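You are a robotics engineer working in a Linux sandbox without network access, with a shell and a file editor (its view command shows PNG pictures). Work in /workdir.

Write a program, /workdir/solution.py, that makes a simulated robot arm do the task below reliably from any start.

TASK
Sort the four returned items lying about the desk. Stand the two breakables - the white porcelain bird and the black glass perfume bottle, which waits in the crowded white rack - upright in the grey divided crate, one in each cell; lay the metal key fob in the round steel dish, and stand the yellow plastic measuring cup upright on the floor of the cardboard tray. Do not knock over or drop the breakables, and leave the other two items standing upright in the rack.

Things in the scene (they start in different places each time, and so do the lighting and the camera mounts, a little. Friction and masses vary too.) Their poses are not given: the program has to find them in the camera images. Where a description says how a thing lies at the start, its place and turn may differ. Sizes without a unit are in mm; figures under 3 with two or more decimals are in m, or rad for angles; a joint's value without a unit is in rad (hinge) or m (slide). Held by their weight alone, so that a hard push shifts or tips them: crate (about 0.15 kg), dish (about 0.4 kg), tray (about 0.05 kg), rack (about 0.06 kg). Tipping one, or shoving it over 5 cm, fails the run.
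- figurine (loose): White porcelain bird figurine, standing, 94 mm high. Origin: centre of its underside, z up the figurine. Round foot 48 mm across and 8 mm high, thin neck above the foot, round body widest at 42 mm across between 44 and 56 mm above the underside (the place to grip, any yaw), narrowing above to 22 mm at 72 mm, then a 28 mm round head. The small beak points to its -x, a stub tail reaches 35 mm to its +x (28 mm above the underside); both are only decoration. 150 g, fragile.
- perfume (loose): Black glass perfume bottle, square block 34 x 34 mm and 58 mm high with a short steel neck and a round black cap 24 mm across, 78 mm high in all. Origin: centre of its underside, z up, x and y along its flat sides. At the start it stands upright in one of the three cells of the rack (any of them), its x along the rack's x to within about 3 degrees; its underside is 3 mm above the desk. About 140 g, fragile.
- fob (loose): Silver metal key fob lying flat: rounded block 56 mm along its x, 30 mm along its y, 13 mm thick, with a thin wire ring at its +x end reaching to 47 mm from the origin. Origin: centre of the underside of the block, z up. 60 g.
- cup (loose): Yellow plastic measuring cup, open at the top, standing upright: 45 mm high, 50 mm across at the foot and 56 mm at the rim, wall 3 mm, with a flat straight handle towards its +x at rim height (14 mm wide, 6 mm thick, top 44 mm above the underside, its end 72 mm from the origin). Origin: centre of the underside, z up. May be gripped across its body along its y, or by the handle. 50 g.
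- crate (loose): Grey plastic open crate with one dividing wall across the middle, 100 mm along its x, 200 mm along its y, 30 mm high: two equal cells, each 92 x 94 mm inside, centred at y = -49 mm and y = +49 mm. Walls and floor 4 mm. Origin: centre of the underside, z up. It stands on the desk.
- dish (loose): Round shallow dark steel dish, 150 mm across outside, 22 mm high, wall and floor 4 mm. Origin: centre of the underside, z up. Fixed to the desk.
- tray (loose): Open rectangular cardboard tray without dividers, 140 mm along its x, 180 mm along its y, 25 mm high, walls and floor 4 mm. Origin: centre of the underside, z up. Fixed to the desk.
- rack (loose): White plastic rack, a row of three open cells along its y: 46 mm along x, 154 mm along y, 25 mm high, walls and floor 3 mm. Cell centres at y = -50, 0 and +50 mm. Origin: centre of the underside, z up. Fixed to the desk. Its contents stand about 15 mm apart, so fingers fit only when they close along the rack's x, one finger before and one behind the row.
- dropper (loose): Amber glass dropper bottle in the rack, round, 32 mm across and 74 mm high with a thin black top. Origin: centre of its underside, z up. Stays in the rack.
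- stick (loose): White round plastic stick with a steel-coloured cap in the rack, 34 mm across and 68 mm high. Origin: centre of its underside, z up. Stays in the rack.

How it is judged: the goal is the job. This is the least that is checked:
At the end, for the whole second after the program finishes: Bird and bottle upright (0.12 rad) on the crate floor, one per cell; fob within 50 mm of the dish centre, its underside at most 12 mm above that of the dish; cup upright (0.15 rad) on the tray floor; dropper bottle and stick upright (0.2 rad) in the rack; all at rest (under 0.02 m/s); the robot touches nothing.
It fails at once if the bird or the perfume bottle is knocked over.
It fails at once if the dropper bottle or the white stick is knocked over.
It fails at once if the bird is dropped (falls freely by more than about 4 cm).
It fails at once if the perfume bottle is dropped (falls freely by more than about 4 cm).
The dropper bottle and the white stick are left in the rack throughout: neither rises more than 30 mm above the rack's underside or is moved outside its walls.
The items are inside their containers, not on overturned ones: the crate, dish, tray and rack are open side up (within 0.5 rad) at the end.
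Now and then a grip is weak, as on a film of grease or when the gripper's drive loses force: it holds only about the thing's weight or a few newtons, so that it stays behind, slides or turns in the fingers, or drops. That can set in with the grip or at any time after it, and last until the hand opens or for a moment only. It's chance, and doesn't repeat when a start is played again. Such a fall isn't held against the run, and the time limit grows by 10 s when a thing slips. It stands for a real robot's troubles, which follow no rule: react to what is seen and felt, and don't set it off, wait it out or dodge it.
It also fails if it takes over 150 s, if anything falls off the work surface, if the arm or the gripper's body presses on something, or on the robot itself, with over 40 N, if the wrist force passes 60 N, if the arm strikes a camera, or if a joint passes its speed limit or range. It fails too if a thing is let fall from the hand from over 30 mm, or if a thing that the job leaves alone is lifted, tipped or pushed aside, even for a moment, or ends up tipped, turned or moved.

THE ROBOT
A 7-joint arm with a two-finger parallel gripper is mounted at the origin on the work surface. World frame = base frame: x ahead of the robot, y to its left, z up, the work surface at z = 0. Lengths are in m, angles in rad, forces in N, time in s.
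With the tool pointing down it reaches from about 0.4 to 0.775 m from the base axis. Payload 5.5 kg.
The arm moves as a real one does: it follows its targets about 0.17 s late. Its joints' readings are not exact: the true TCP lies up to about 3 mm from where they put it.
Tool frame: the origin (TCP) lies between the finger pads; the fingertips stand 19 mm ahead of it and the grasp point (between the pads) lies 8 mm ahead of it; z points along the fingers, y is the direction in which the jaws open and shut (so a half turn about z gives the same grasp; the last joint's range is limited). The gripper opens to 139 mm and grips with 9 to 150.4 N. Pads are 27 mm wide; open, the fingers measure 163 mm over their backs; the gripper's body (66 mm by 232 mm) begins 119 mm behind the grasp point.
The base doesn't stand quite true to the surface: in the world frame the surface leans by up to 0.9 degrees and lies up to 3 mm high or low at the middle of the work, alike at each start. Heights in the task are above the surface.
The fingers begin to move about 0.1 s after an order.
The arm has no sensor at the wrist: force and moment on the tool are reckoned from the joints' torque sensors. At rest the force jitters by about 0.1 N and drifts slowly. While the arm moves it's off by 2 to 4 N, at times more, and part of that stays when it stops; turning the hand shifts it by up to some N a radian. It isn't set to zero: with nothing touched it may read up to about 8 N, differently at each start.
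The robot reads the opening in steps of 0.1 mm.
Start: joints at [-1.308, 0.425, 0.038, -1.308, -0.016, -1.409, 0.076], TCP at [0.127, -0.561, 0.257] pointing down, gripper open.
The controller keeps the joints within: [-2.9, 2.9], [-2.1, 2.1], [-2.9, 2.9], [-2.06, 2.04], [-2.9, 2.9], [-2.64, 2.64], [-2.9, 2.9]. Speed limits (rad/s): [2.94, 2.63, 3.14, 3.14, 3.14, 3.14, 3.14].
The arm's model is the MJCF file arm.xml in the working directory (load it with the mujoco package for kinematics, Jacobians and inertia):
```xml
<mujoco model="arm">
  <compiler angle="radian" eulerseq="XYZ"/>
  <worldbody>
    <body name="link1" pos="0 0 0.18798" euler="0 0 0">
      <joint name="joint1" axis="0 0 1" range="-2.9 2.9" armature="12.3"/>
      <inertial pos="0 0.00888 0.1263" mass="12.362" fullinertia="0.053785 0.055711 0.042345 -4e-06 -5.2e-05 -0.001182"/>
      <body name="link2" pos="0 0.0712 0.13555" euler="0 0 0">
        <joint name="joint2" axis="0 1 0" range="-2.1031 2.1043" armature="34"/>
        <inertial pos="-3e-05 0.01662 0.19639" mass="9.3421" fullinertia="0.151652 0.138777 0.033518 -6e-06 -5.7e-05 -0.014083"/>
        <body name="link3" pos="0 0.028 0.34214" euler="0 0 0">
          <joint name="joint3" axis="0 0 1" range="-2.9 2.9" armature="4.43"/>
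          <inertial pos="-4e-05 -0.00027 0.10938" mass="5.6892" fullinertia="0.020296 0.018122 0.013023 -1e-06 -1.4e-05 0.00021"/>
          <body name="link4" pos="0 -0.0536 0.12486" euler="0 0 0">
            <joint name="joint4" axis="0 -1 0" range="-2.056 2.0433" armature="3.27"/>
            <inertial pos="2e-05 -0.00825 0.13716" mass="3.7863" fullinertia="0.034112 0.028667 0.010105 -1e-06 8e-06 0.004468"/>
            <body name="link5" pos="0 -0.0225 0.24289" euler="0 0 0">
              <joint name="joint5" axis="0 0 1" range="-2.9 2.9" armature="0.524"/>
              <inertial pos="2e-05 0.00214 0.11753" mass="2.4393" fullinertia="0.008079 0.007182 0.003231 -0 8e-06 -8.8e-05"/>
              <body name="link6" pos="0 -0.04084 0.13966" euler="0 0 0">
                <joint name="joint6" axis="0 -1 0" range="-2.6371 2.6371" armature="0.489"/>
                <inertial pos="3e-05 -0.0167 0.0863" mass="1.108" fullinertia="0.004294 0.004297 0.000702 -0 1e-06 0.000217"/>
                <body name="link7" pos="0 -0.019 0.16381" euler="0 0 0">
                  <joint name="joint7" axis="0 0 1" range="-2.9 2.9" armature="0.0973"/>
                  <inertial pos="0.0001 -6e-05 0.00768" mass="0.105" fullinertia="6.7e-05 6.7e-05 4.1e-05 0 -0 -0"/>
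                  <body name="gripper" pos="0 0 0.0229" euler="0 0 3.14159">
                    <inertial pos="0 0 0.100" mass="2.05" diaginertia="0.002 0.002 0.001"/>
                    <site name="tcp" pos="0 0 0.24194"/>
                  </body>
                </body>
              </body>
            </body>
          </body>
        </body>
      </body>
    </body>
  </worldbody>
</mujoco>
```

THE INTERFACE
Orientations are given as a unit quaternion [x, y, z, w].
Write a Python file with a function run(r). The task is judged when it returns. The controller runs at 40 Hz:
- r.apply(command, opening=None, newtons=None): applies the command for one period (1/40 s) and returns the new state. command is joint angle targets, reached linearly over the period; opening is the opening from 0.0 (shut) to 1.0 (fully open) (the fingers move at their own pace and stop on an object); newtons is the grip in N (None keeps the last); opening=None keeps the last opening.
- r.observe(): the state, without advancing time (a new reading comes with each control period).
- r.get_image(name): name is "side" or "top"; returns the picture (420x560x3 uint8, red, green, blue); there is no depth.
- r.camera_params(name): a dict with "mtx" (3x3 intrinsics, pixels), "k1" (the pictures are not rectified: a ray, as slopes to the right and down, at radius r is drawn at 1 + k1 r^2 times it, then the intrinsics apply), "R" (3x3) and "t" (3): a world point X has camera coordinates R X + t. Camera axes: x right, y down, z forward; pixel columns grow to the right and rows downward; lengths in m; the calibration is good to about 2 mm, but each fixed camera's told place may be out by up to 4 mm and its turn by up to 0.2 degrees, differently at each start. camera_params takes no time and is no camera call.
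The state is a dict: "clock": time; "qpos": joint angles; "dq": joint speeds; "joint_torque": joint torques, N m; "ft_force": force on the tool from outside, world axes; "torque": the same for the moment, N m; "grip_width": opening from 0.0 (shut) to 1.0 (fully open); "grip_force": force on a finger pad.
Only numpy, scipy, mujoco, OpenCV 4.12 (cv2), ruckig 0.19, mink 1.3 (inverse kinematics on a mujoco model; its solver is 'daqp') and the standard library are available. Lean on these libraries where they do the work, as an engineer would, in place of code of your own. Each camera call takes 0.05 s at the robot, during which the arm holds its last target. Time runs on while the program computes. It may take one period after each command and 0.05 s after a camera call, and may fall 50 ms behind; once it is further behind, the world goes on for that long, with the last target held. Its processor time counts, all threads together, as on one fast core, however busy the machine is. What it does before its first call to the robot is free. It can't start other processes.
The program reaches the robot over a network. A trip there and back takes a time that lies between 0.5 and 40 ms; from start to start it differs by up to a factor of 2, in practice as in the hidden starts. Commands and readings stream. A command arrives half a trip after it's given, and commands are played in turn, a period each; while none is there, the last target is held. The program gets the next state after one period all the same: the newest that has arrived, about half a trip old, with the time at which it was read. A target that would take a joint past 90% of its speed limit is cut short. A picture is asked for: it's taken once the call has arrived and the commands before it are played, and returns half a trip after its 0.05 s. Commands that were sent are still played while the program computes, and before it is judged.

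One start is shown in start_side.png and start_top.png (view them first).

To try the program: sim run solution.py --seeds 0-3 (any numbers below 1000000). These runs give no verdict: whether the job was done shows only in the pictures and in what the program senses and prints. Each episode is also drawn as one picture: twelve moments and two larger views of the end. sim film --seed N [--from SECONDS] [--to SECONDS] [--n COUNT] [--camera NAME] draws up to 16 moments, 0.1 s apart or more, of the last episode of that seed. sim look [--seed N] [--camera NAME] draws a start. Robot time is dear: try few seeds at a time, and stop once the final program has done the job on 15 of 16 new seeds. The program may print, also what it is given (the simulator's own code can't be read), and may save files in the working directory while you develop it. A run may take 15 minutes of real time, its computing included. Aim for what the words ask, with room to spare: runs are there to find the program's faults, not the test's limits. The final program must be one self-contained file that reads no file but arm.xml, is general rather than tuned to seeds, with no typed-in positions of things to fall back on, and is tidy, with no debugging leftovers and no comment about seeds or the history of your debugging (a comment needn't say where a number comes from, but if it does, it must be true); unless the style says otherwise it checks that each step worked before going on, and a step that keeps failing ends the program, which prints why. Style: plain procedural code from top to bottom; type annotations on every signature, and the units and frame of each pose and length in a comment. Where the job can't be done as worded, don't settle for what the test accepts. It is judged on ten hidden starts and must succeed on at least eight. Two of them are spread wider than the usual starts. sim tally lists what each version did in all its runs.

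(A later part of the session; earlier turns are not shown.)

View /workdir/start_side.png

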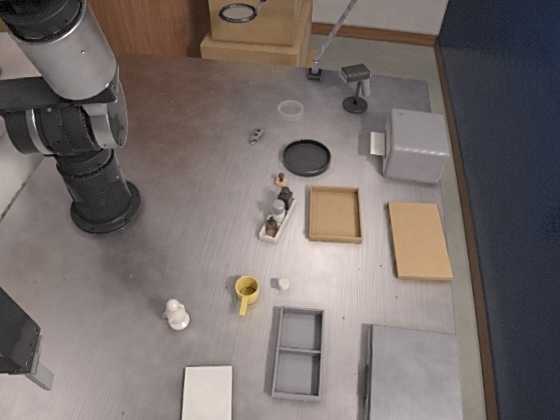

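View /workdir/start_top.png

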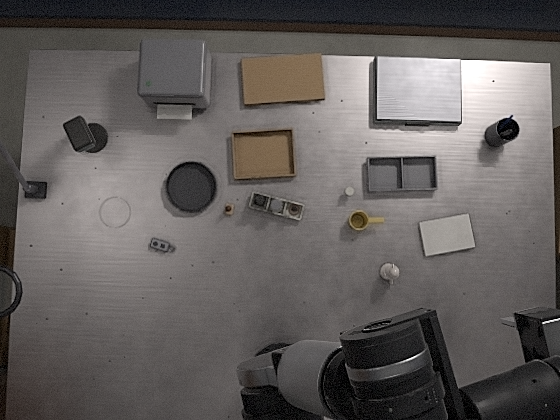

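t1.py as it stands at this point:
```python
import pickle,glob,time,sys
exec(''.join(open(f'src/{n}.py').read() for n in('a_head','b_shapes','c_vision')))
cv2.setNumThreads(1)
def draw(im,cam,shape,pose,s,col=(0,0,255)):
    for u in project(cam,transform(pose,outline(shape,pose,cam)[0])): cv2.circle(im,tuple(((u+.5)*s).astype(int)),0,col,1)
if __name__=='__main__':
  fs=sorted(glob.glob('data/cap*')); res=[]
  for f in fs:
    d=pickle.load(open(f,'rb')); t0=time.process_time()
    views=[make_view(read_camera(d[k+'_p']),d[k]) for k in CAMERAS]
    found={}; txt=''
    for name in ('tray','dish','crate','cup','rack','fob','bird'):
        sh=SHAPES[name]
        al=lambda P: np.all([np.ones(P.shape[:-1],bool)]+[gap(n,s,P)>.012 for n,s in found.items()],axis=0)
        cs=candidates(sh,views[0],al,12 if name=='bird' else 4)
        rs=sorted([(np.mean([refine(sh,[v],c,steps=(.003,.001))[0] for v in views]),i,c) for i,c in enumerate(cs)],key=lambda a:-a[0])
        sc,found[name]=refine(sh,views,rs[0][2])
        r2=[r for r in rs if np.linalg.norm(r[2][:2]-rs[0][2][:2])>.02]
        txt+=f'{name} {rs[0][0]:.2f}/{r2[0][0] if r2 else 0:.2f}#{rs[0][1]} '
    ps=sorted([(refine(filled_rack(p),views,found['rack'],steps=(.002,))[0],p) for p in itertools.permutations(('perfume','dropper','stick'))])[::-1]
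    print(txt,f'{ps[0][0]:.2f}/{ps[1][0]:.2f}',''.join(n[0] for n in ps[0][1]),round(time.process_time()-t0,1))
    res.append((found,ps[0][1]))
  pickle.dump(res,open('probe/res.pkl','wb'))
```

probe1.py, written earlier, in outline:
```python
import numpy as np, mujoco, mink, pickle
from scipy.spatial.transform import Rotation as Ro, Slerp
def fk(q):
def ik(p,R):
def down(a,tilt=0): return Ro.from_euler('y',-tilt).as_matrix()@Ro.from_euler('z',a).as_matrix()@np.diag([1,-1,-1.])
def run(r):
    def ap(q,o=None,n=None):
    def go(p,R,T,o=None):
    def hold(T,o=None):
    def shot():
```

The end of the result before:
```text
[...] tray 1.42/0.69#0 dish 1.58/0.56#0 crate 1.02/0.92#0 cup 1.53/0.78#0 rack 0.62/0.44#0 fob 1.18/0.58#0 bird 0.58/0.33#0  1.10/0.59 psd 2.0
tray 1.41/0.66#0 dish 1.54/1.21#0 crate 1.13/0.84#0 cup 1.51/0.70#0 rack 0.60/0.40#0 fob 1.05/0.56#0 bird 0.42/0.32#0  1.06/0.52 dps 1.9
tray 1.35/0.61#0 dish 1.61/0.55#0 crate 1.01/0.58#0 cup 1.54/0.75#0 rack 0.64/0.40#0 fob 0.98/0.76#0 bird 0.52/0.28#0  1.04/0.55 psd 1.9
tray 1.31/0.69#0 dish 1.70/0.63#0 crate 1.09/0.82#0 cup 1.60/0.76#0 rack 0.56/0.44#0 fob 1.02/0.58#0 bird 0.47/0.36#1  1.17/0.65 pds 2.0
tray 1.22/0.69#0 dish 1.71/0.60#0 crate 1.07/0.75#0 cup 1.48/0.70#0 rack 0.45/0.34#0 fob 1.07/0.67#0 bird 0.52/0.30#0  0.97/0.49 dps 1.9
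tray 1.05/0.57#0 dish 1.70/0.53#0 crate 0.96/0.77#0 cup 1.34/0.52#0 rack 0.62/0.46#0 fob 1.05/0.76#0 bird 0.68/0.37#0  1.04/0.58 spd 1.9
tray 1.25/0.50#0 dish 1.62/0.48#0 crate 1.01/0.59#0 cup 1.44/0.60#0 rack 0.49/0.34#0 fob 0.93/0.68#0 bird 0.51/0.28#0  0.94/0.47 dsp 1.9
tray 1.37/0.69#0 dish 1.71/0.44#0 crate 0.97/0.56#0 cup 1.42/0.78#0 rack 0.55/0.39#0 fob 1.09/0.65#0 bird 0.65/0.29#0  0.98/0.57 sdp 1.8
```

```bash
cd /workdir; cat > t2.py <<'E'
from t1 import *
fs=sorted(glob.glob('data/cap*')); res=pickle.load(open('probe/res.pkl','rb'))
def tile(d,k,shape,spot,z,n,size=240):
    cam=read_camera(d[k+'_p']); v=make_view(cam,d[k]); sc,spot=refine(shape,[v],spot,z); pose=pose_of(spot,z)
    c=project(cam,np.append(spot[:2],shape.height/2)).round().astype(int); s=size/n
    im=np.pad(np.mean(d[k],0)[...,::-1],((99,99),(99,99),(0,0)))[c[1]-n//2+99:c[1]+n//2+99,c[0]-n//2+99:c[0]+n//2+99]
    im=cv2.resize((im-im.min())/(im.max()-im.min())*255,(size,size),interpolation=cv2.INTER_CUBIC).clip(0,255).astype(np.uint8)
    for u in project(cam,transform(pose,outline(shape,pose,cam)[0])): cv2.circle(im,tuple(((u-c+n//2+.5)*s).astype(int)),1,(0,0,255),-1)
    return im,spot
rows=[]
for f,(found,order) in zip(fs,res):
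    d=pickle.load(open(f,'rb')); row=[]; txt=''
    for name,n in (('bird',44),('fob',40),('rack',76),('cup',56),('crate',100),('tray',100),('dish',80)):
        sh=filled_rack(order) if name=='rack' else SHAPES[name]
        (a,s1),(b,s2)=[tile(d,k,sh,found[name],0,n) for k in CAMERAS]
        txt+=f'{name} {((s1-s2)*[1000,1000,57]).round(1)} '
        if name in('bird','fob','rack','cup'): row+=[a,b]
    print(txt); rows.append(np.hstack(row))
cv2.imwrite('pics/f0.png',np.vstack(rows[:6]));cv2.imwrite('pics/f1.png',np.vstack(rows[6:]))
E
python t2.py
```

View /workdir/pics/f0.png

View /workdir/pics/f1.png

```text
bird [-1.   2.6  0. ] fob [ 4.6  2.6 -0.7] rack [3.8 1.6 0.4] cup [4.4 2.8 1. ] crate [ 5.   5.6 -0.3] tray [ 1.   1.8 -0.4] dish [6.2 1.6 0. ] 
bird [ 3.8 -0.4  0. ] fob [1.4 1.2 2.6] rack [-0.2  0.6  0.7] cup [ 2.  -3.6  1.2] crate [-0.2  3.2  0. ] tray [-5.6  2.6  0. ] dish [0. 1. 0.] 
bird [-8.6  8.4  0. ] fob [-4.   8.8 -2.2] rack [-3.4 11.8  0.7] cup [-5.  11.  -1.9] crate [-2.  -1.6 -0.3] tray [-9.2 -4.6 -0.6] dish [1.  6.8 0. ] 
bird [-7.8 -7.6  0. ] fob [-3.2 -4.4  0.4] rack [-3.6 -4.8  1.1] cup [-4.4 -4.2  1.9] crate [-4.6  0.8  0.2] tray [ 0.4 -1.   0. ] dish [-2.6 -2.4  0. ] 
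bird [-0.8  0.4  0. ] fob [ 1.  -1.6 -1.9] rack [-1.6  1.2 -1.8] cup [-1.6  1.6  0. ] crate [ 5.8 -0.4  0. ] tray [-2.  -1.  -0.4] dish [-3.4 -0.4  0. ] 
bird [-4.2  2.8  0. ] fob [-1.   2.   2.6] rack [-2.4  5.   0.4] cup [-0.6  0.  -1. ] crate [-2.6  8.8 -0.5] tray [-0.8  2.8  0.4] dish [-1.2  3.2  0. ] 
bird [-7.4 -3.8  0. ] fob [-0.4 -0.4  0. ] rack [ 2.2  1.4 -1.8] cup [-0.4  4.4 -3.8] crate [-2.2  1.4 -0.3] tray [-4.4  3.4  1. ] dish [-0.4  0.8  0. ] 
bird [ 1.4 -0.6  0. ] fob [ 0.8 -2.   1.5] rack [ 0.  -0.4  1.1] cup [ 0.  -6.8 -3.1] crate [-2.6  4.  -0.3] tray [-0.4  2.2  0.4] dish [-0.4 -0.4  0. ] 
bird [ 0.  -0.4  0. ] fob [ 1.4  4.6 -4.8] rack [0.4 5.6 1.3] cup [-6.4  6.4 -8.3] crate [0.6 5.  0. ] tray [-3.   8.4  1.7] dish [0.6 6.6 0. ] 
bird [2.  4.4 0. ] fob [ 9.  -0.8 -0.7] rack [ 4.8  1.6 -1.6] cup [ 9.2 -2.6  1.2] crate [ 2.   2.4 -2.2] tray [-1.6  1.4 -0.4] dish [ 8.4 -1.   0. ] 
bird [ 1.  -0.2  0. ] fob [ 1.8 -6.6  2.6] rack [ 3.2 -5.4 -0.4] cup [ 2.8 -6.  -1.4] crate [0.8 0.8 0. ] tray [-4.4 -4.   0. ] dish [ 4.2 -5.6  0. ] 
bird [-4.4 -3.   0. ] fob [-5.2 -3.2 -2.6] rack [-6.  -2.   0.7] cup [-5.4  1.4  3.3] crate [-6.6 -0.4  0.3] tray [-3.  -4.  -0.6] dish [-4.6  1.   0. ]
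```

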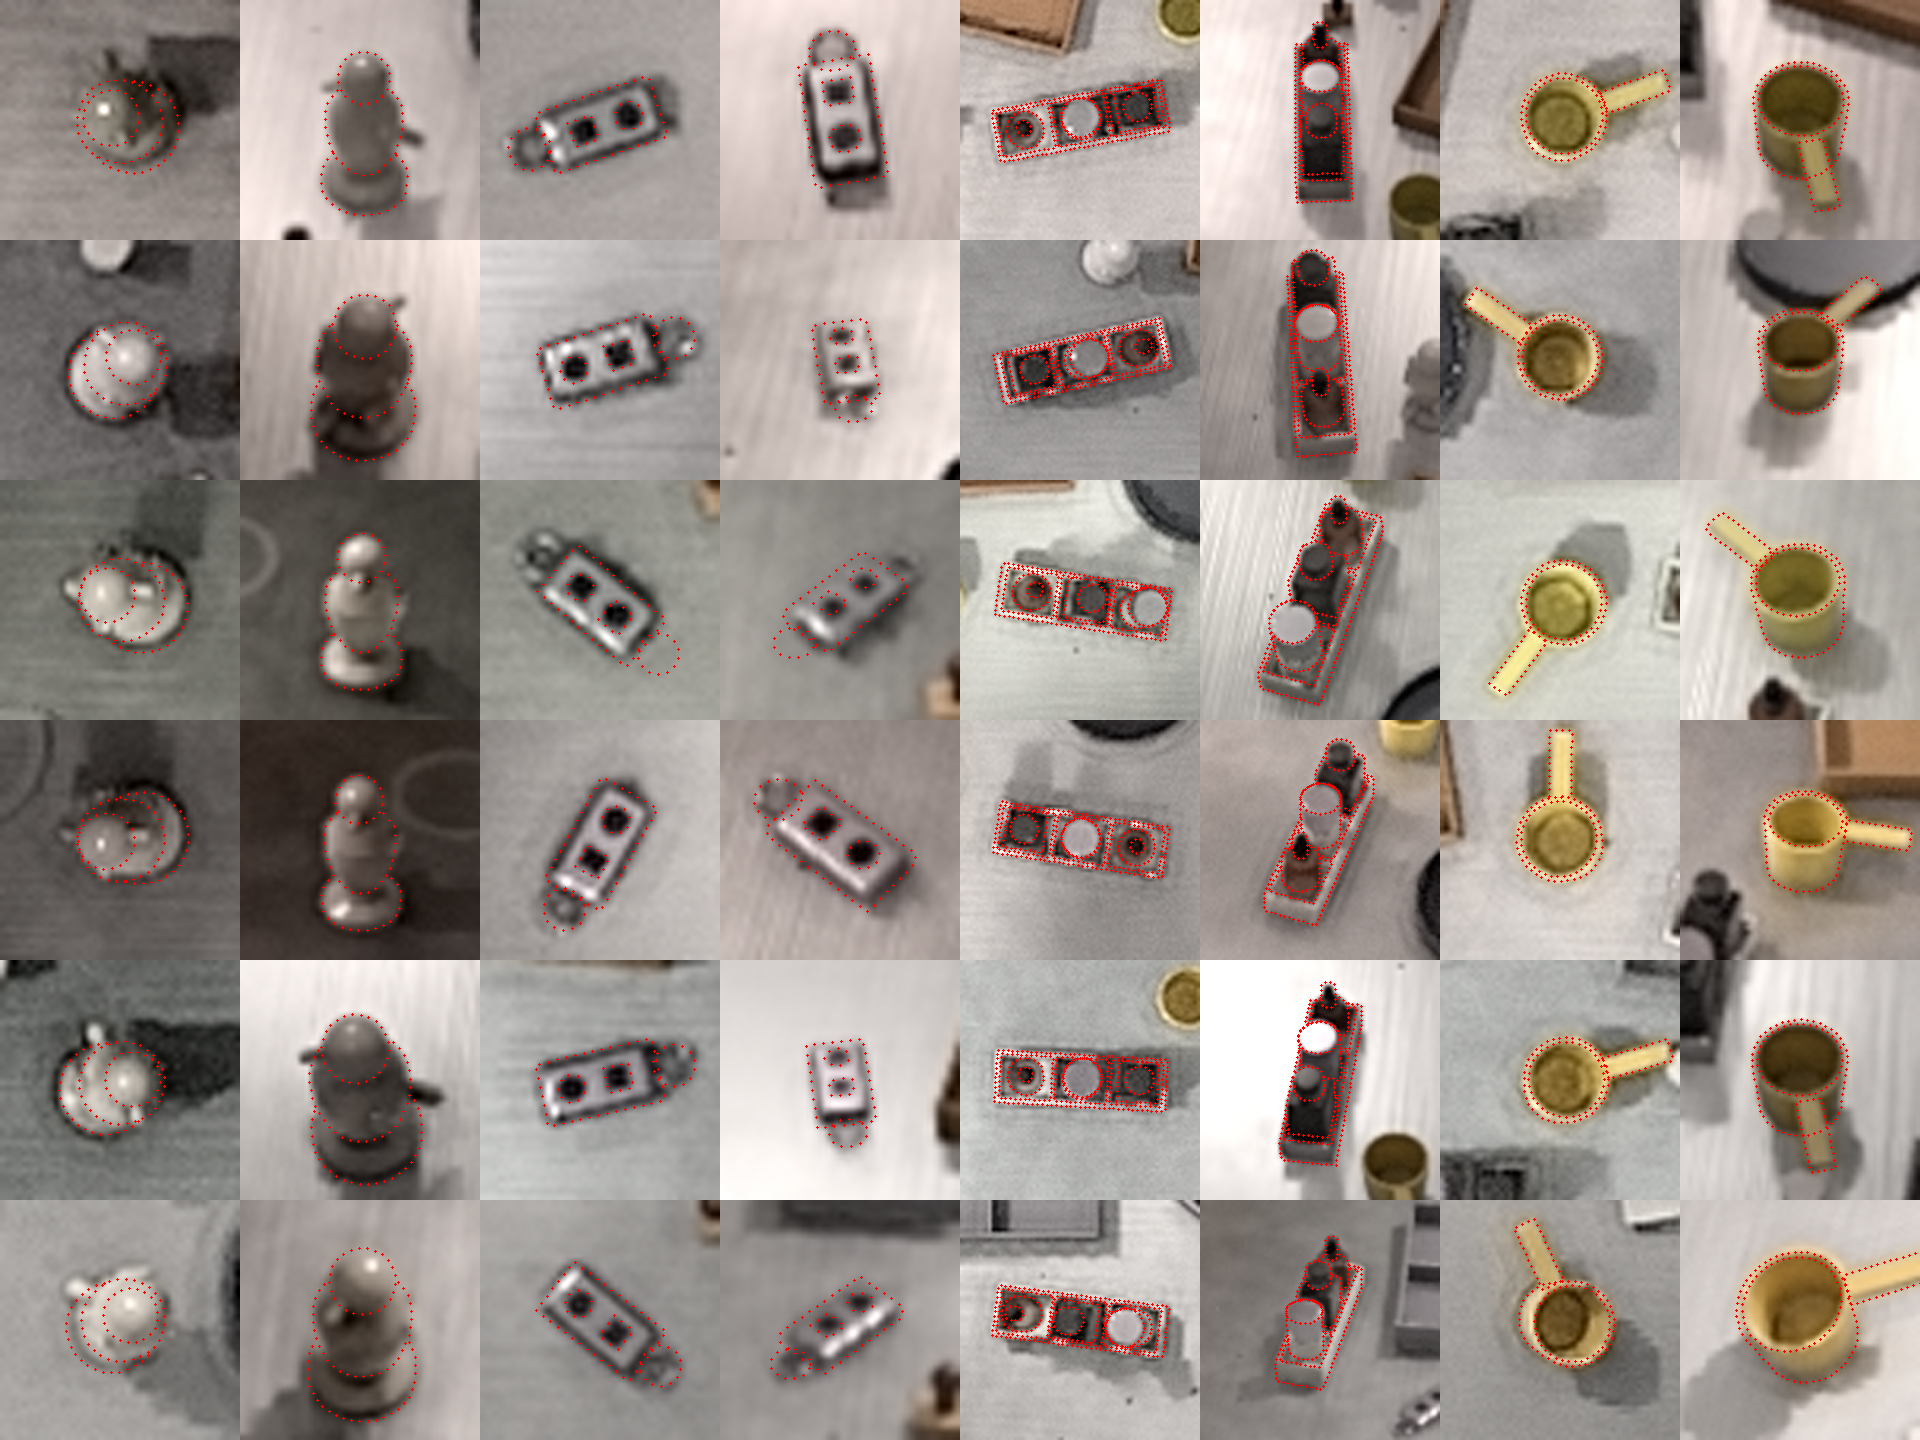

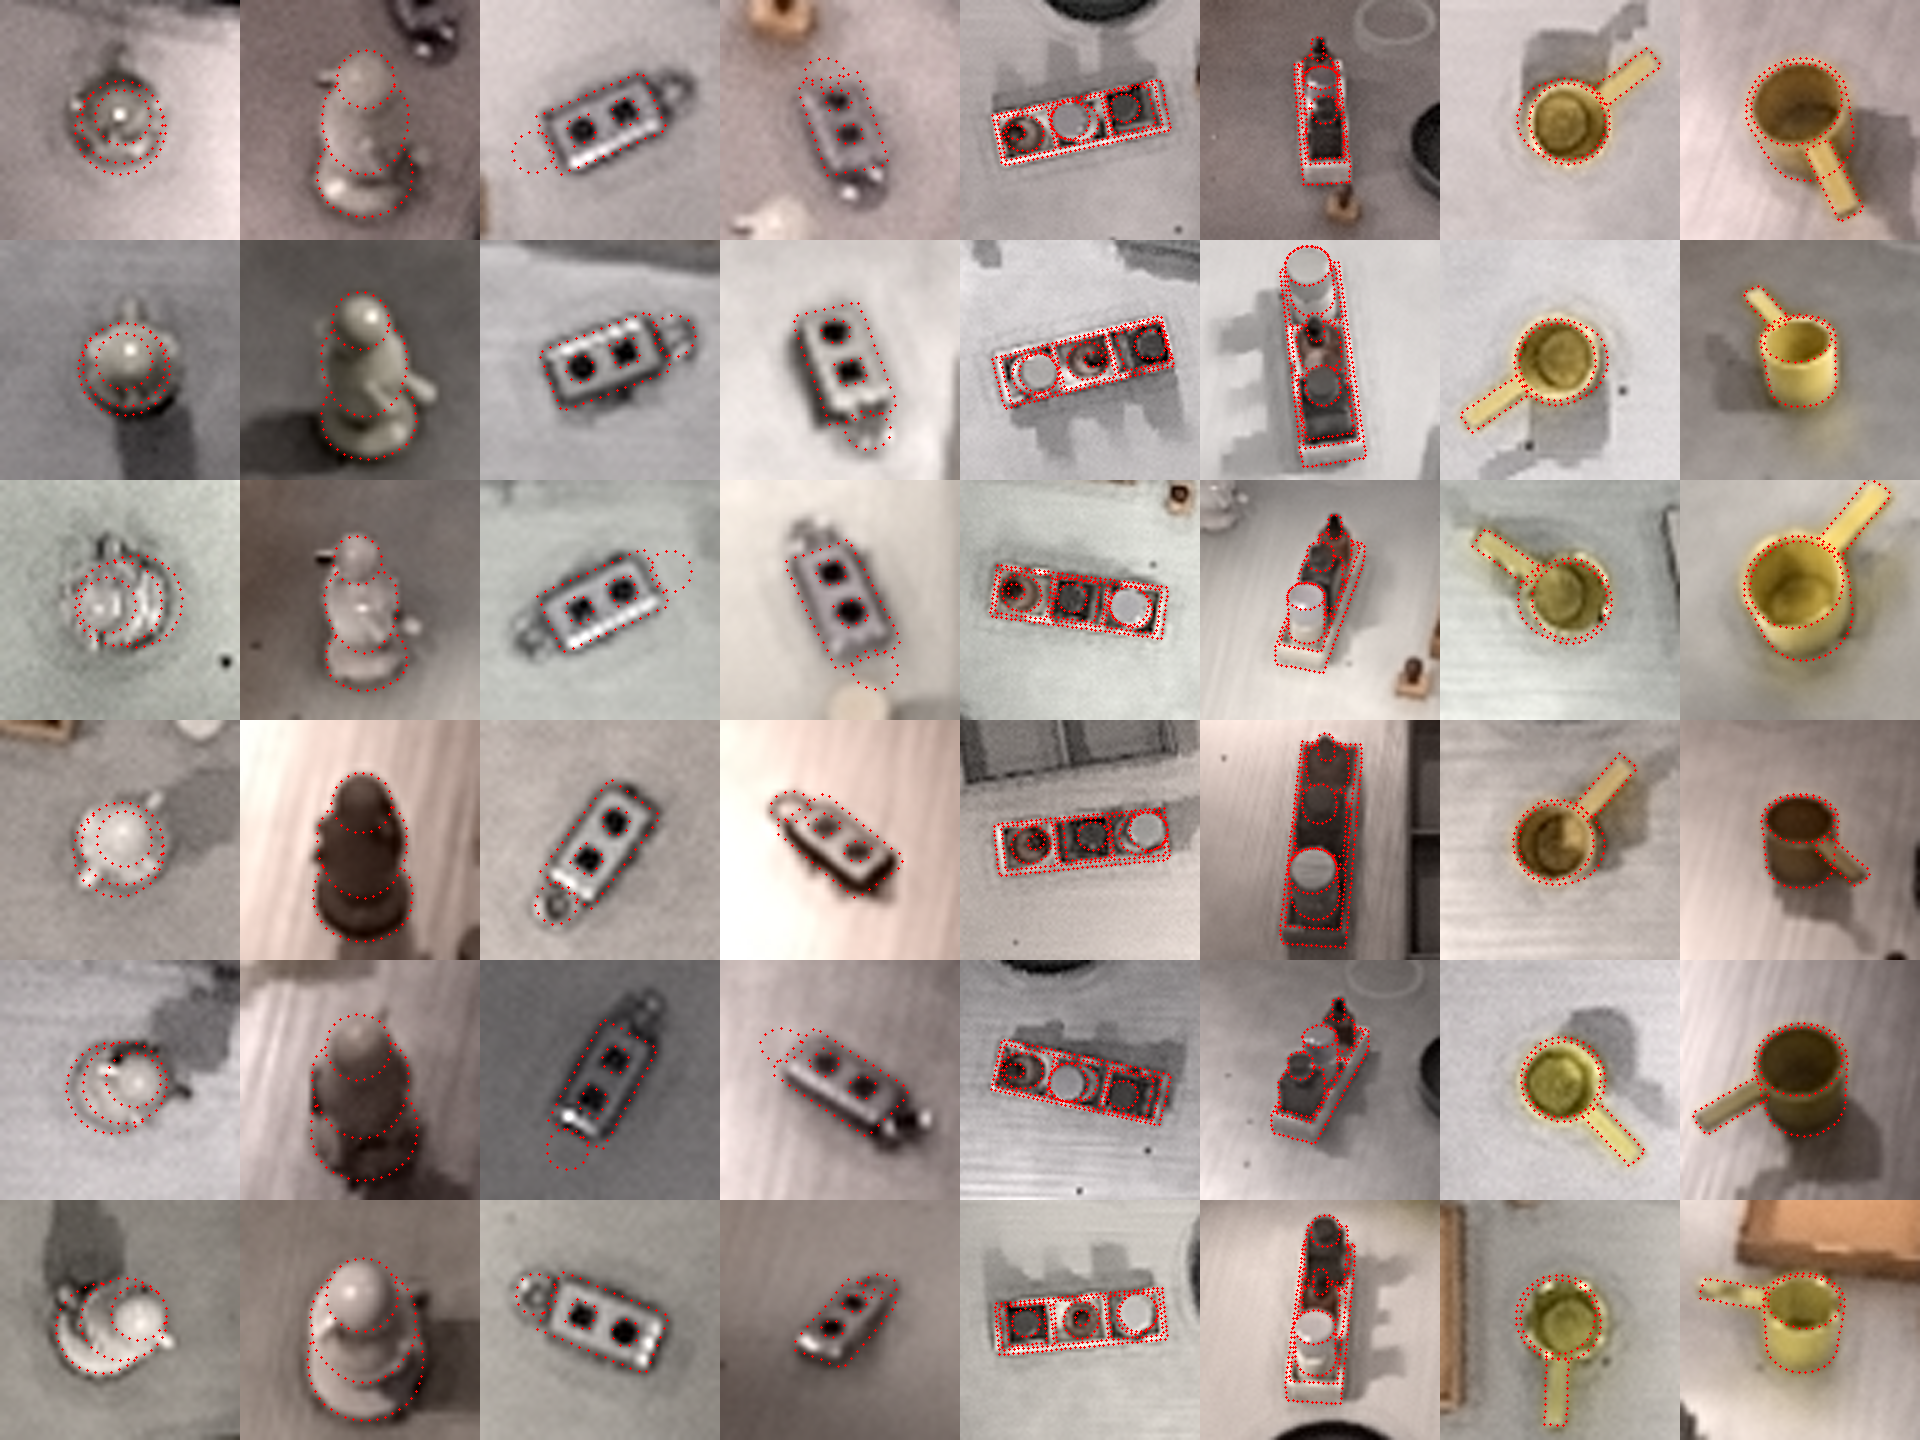

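```bash
cd /workdir; cat > t3.py <<'E'
from t1 import *
from probe1 import fk
from scipy.optimize import minimize
d=pickle.load(open('probe/p1.pkl','rb'))
def hp(sh):
    P,R=fk(sh['s']['qpos']); T=np.eye(4);T[:3,:3]=R;T[:3,3]=P; return np.linalg.inv(DESK_IN_BASE)@T
def body(p): return Shape([Part(slab(p[0],p[1],p[2],p[3])),Part(slab(p[0],p[1],p[3]))],(0,0),0,0)
V={(k,i):make_view(read_camera(d[k+'_p']),sh[k]) for k in CAMERAS for i,sh in enumerate(d['shots']) if i>0}
H=[hp(s) for s in d['shots']]
def best(shape,v,pose):
    pts,ex=trace(shape,pose,v.camera); u=project(v.camera,transform(pose,pts)); s=np.zeros(2)
    for st,n in((.5,8),(.1,4)):
        g=s+st*np.array(list(itertools.product(range(-n,n+1),repeat=2))); sc=np.einsum('mnk,nk->m',sample(v.edges,u+g[:,None]),ex); s=g[sc.argmax()]
    return sc.max(),s
f=lambda p:-np.mean([best(body(p/1000),V[k],H[k[1]])[0] for k in V])
for h in range(-175,-215,-4): print(h,round(f(np.array([33,116,-111,h])),3),end='; ')
h=min(range(-175,-215,-2),key=lambda h:f(np.array([33,116,-111,h])))
x0=np.array([33,116,-111,h]);r=minimize(f,x0,method='Nelder-Mead',options=dict(maxfev=80,initial_simplex=np.vstack([x0,x0+2*np.eye(4)]))); print(r.x,r.fun)
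o=[]
for k in V:
    sc,s=best(body(r.x/1000),V[k],H[k[1]]); print(k,round(sc,2),s.round(1))
    if k[1] in(1,2,3,6,9):
        cam=V[k].camera; c=project(cam,transform(H[k[1]],[0,0,-.14])).round()
        im=cv2.getRectSubPix(np.mean(d['shots'][k[1]][k[0]],0).astype(np.uint8)[...,::-1].copy(),(191,191),tuple(c)); im=cv2.resize((255*(im/255)**.6).astype(np.uint8),None,fx=2,fy=2,interpolation=cv2.INTER_CUBIC)
        for u in project(cam,transform(H[k[1]],outline(body(r.x/1000),H[k[1]],cam,3)[0])): cv2.circle(im,tuple(((u+s-c+95.5)*2).astype(int)),0,(0,0,255),1)
        o.append(im)
cv2.imwrite('pics/g.png',np.vstack([np.hstack(o[:5]),np.hstack(o[5:])]))
# triangulate bystanders
fs=sorted(glob.glob('data/cap*'))
def tri(i,t,s):
    d=pickle.load(open(fs[i],'rb')); cams=[read_camera(d[k+'_p']) for k in CAMERAS]
    ut=np.array([90+(t[0]%960)/2.4,100+(t[1]%504)/2.4])-.3; us=np.array([140+(s[0]%644)/2.3,90+(s[1]%736)/2.3])-.3
    r=least_squares(lambda X:np.r_[project(cams[0],X)-ut,project(cams[1],X)-us],[.5,0,0]); return r.x.round(3)
for n,a in [('vial',(7,(1569,204),(1022,406))),('vial',(2,(698,596),(1774,547))),('vial',(11,(1541,1161),(1720,1146))),('stamp',(7,(1328,187),(1047,211))),('stamp',(2,(372,694),(1683,233))),('lid',(7,(1027,326),(941,35))),('lid',(2,(101,847),(1575,60))),('paper',(7,(1124,53),(1165,78))),('paper',(2,(140,575),(1800,80))),('pad',(7,(1760,306),(789,627))),('laptop',(7,(1655,55),(1196,507)))]: print(n,tri(*a))
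d=pickle.load(open(fs[0],'rb')); cams=[read_camera(d[k+'_p']) for k in CAMERAS]
for n,ut,us in [('printer',(228,178),(1703-1008,187)),('printer',(347,178),(1712-1008,255)),('printer',(343,81),(1802-1008,257)),('scanner',(117,255),(1635-1008,113))]:
    print(n,least_squares(lambda X:np.r_[project(cams[0],X)-np.array(ut)/1.8,project(cams[1],X)-np.array(us)/1.8],[.5,0,0]).x.round(3))
E
python t3.py
```

View /workdir/pics/g.png

```text
-175 -0.435; -179 -0.426; -183 -0.407; -187 -0.416; -191 -0.406; -195 -0.412; -199 -0.419; -203 -0.437; -207 -0.437; -211 -0.442; [  31.87367566  116.78144522 -102.19566911 -227.02436559] -0.7219221591949463
('top', 1) 0.46 [ 1.  -2.2]
('top', 2) 0.48 [ 0.2 -2.6]
('top', 3) 0.59 [ 1.2 -3.4]
('top', 4) 0.55 [ 1.3 -3.1]
('top', 5) 0.49 [ 0.7 -3.9]
('top', 6) 0.83 [-0.2  0.5]
('top', 7) 0.87 [-0.2  0.6]
('top', 8) 0.84 [-0.2  0.6]
('top', 9) 0.52 [-1.7 -4.4]
('side', 1) 0.93 [-1.3 -4.4]
('side', 2) 0.79 [ 0.1 -4.4]
('side', 3) 0.8 [ 0.7 -4.4]
('side', 4) 0.8 [ 0.7 -4.4]
('side', 5) 0.81 [ 1.5 -4.4]
('side', 6) 0.79 [-3.4 -4.4]
('side', 7) 0.85 [-3.4 -4.4]
('side', 8) 0.86 [-3.5 -4.4]
('side', 9) 0.73 [ 1.4 -2.8]
vial [ 0.564 -0.155  0.037]
vial [ 0.698 -0.286  0.016]
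vial [ 0.626 -0.13   0.033]
stamp [0.577 0.13  0.037]
stamp [0.584 0.114 0.019]
lid [0.402 0.481 0.031]
lid [0.406 0.444 0.012]
paper [0.728 0.376 0.056]
paper [0.731 0.391 0.042]
pad [ 0.395 -0.403  0.031]
laptop [ 0.747 -0.256  0.032]
printer [0.79  0.417 0.114]
printer [0.792 0.236 0.116]
printer [0.936 0.242 0.127]
scanner [0.664 0.566 0.155]
```

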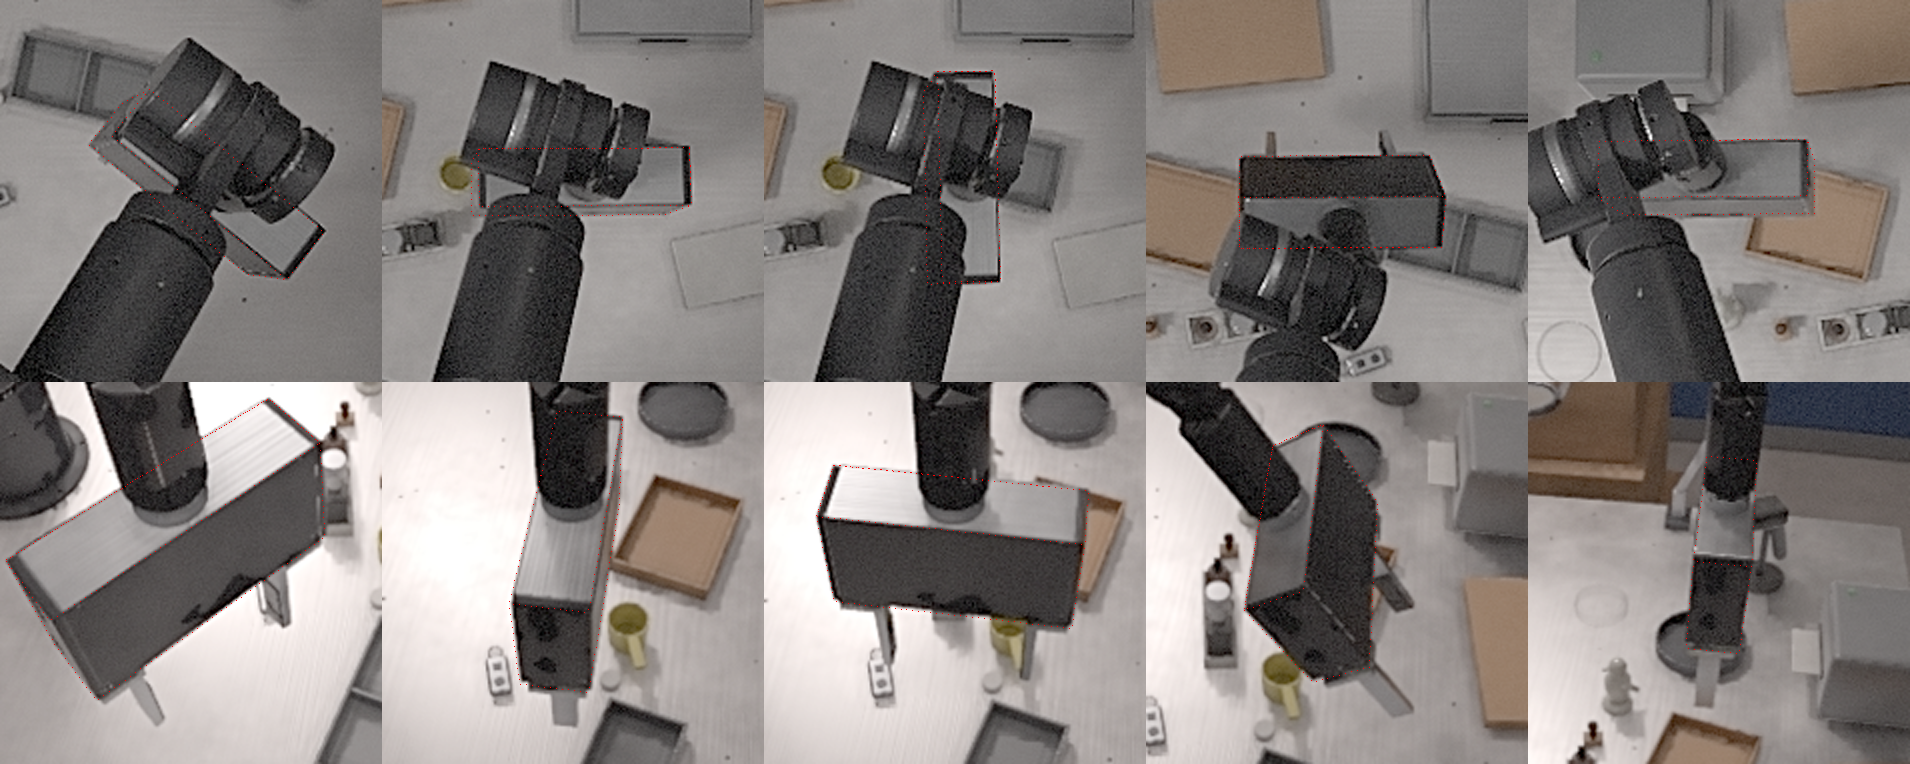

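```bash
cd /workdir; python - <<'E'
s=open('t3.py').read()
a=s.index("for h in range(-175"); b=s.index("o=[]")
s=s[:a]+"""x0=np.array([33,116,-111,-236]);r=minimize(f,x0,method='Nelder-Mead',options=dict(maxfev=120,initial_simplex=np.vstack([x0,x0+1.5*np.eye(4)]))); print(r.x,r.fun,f(x0))
"""+s[b:s.index("# triang")]
open('t3.py','w').write(s)
E
python t3.py
```

View /workdir/pics/g.png

```text
[  32.20278538  115.75257834 -111.80954105 -233.58170948] -0.7788826823234558 -0.71901655
('top', 1) 0.47 [ 0.  -2.1]
('top', 2) 0.5 [-0.1 -2.4]
('top', 3) 0.61 [ 0.6 -3. ]
('top', 4) 0.55 [ 0.5 -2.9]
('top', 5) 0.49 [ 0.2 -3.4]
('top', 6) 0.83 [-0.4 -0.5]
('top', 7) 0.88 [-0.3 -0.4]
('top', 8) 0.84 [-0.4 -0.5]
('top', 9) 0.56 [-1.  -3.8]
('side', 1) 1.04 [-0.5 -2.4]
('side', 2) 0.83 [ 0.3 -2.7]
('side', 3) 0.94 [ 0.9 -2.8]
('side', 4) 0.95 [ 0.8 -2.8]
('side', 5) 1.01 [ 1.2 -2.6]
('side', 6) 0.85 [-1.5 -2.5]
('side', 7) 0.94 [-1.6 -2.6]
('side', 8) 0.95 [-1.6 -2.8]
('side', 9) 0.8 [ 1.3 -2.8]
```

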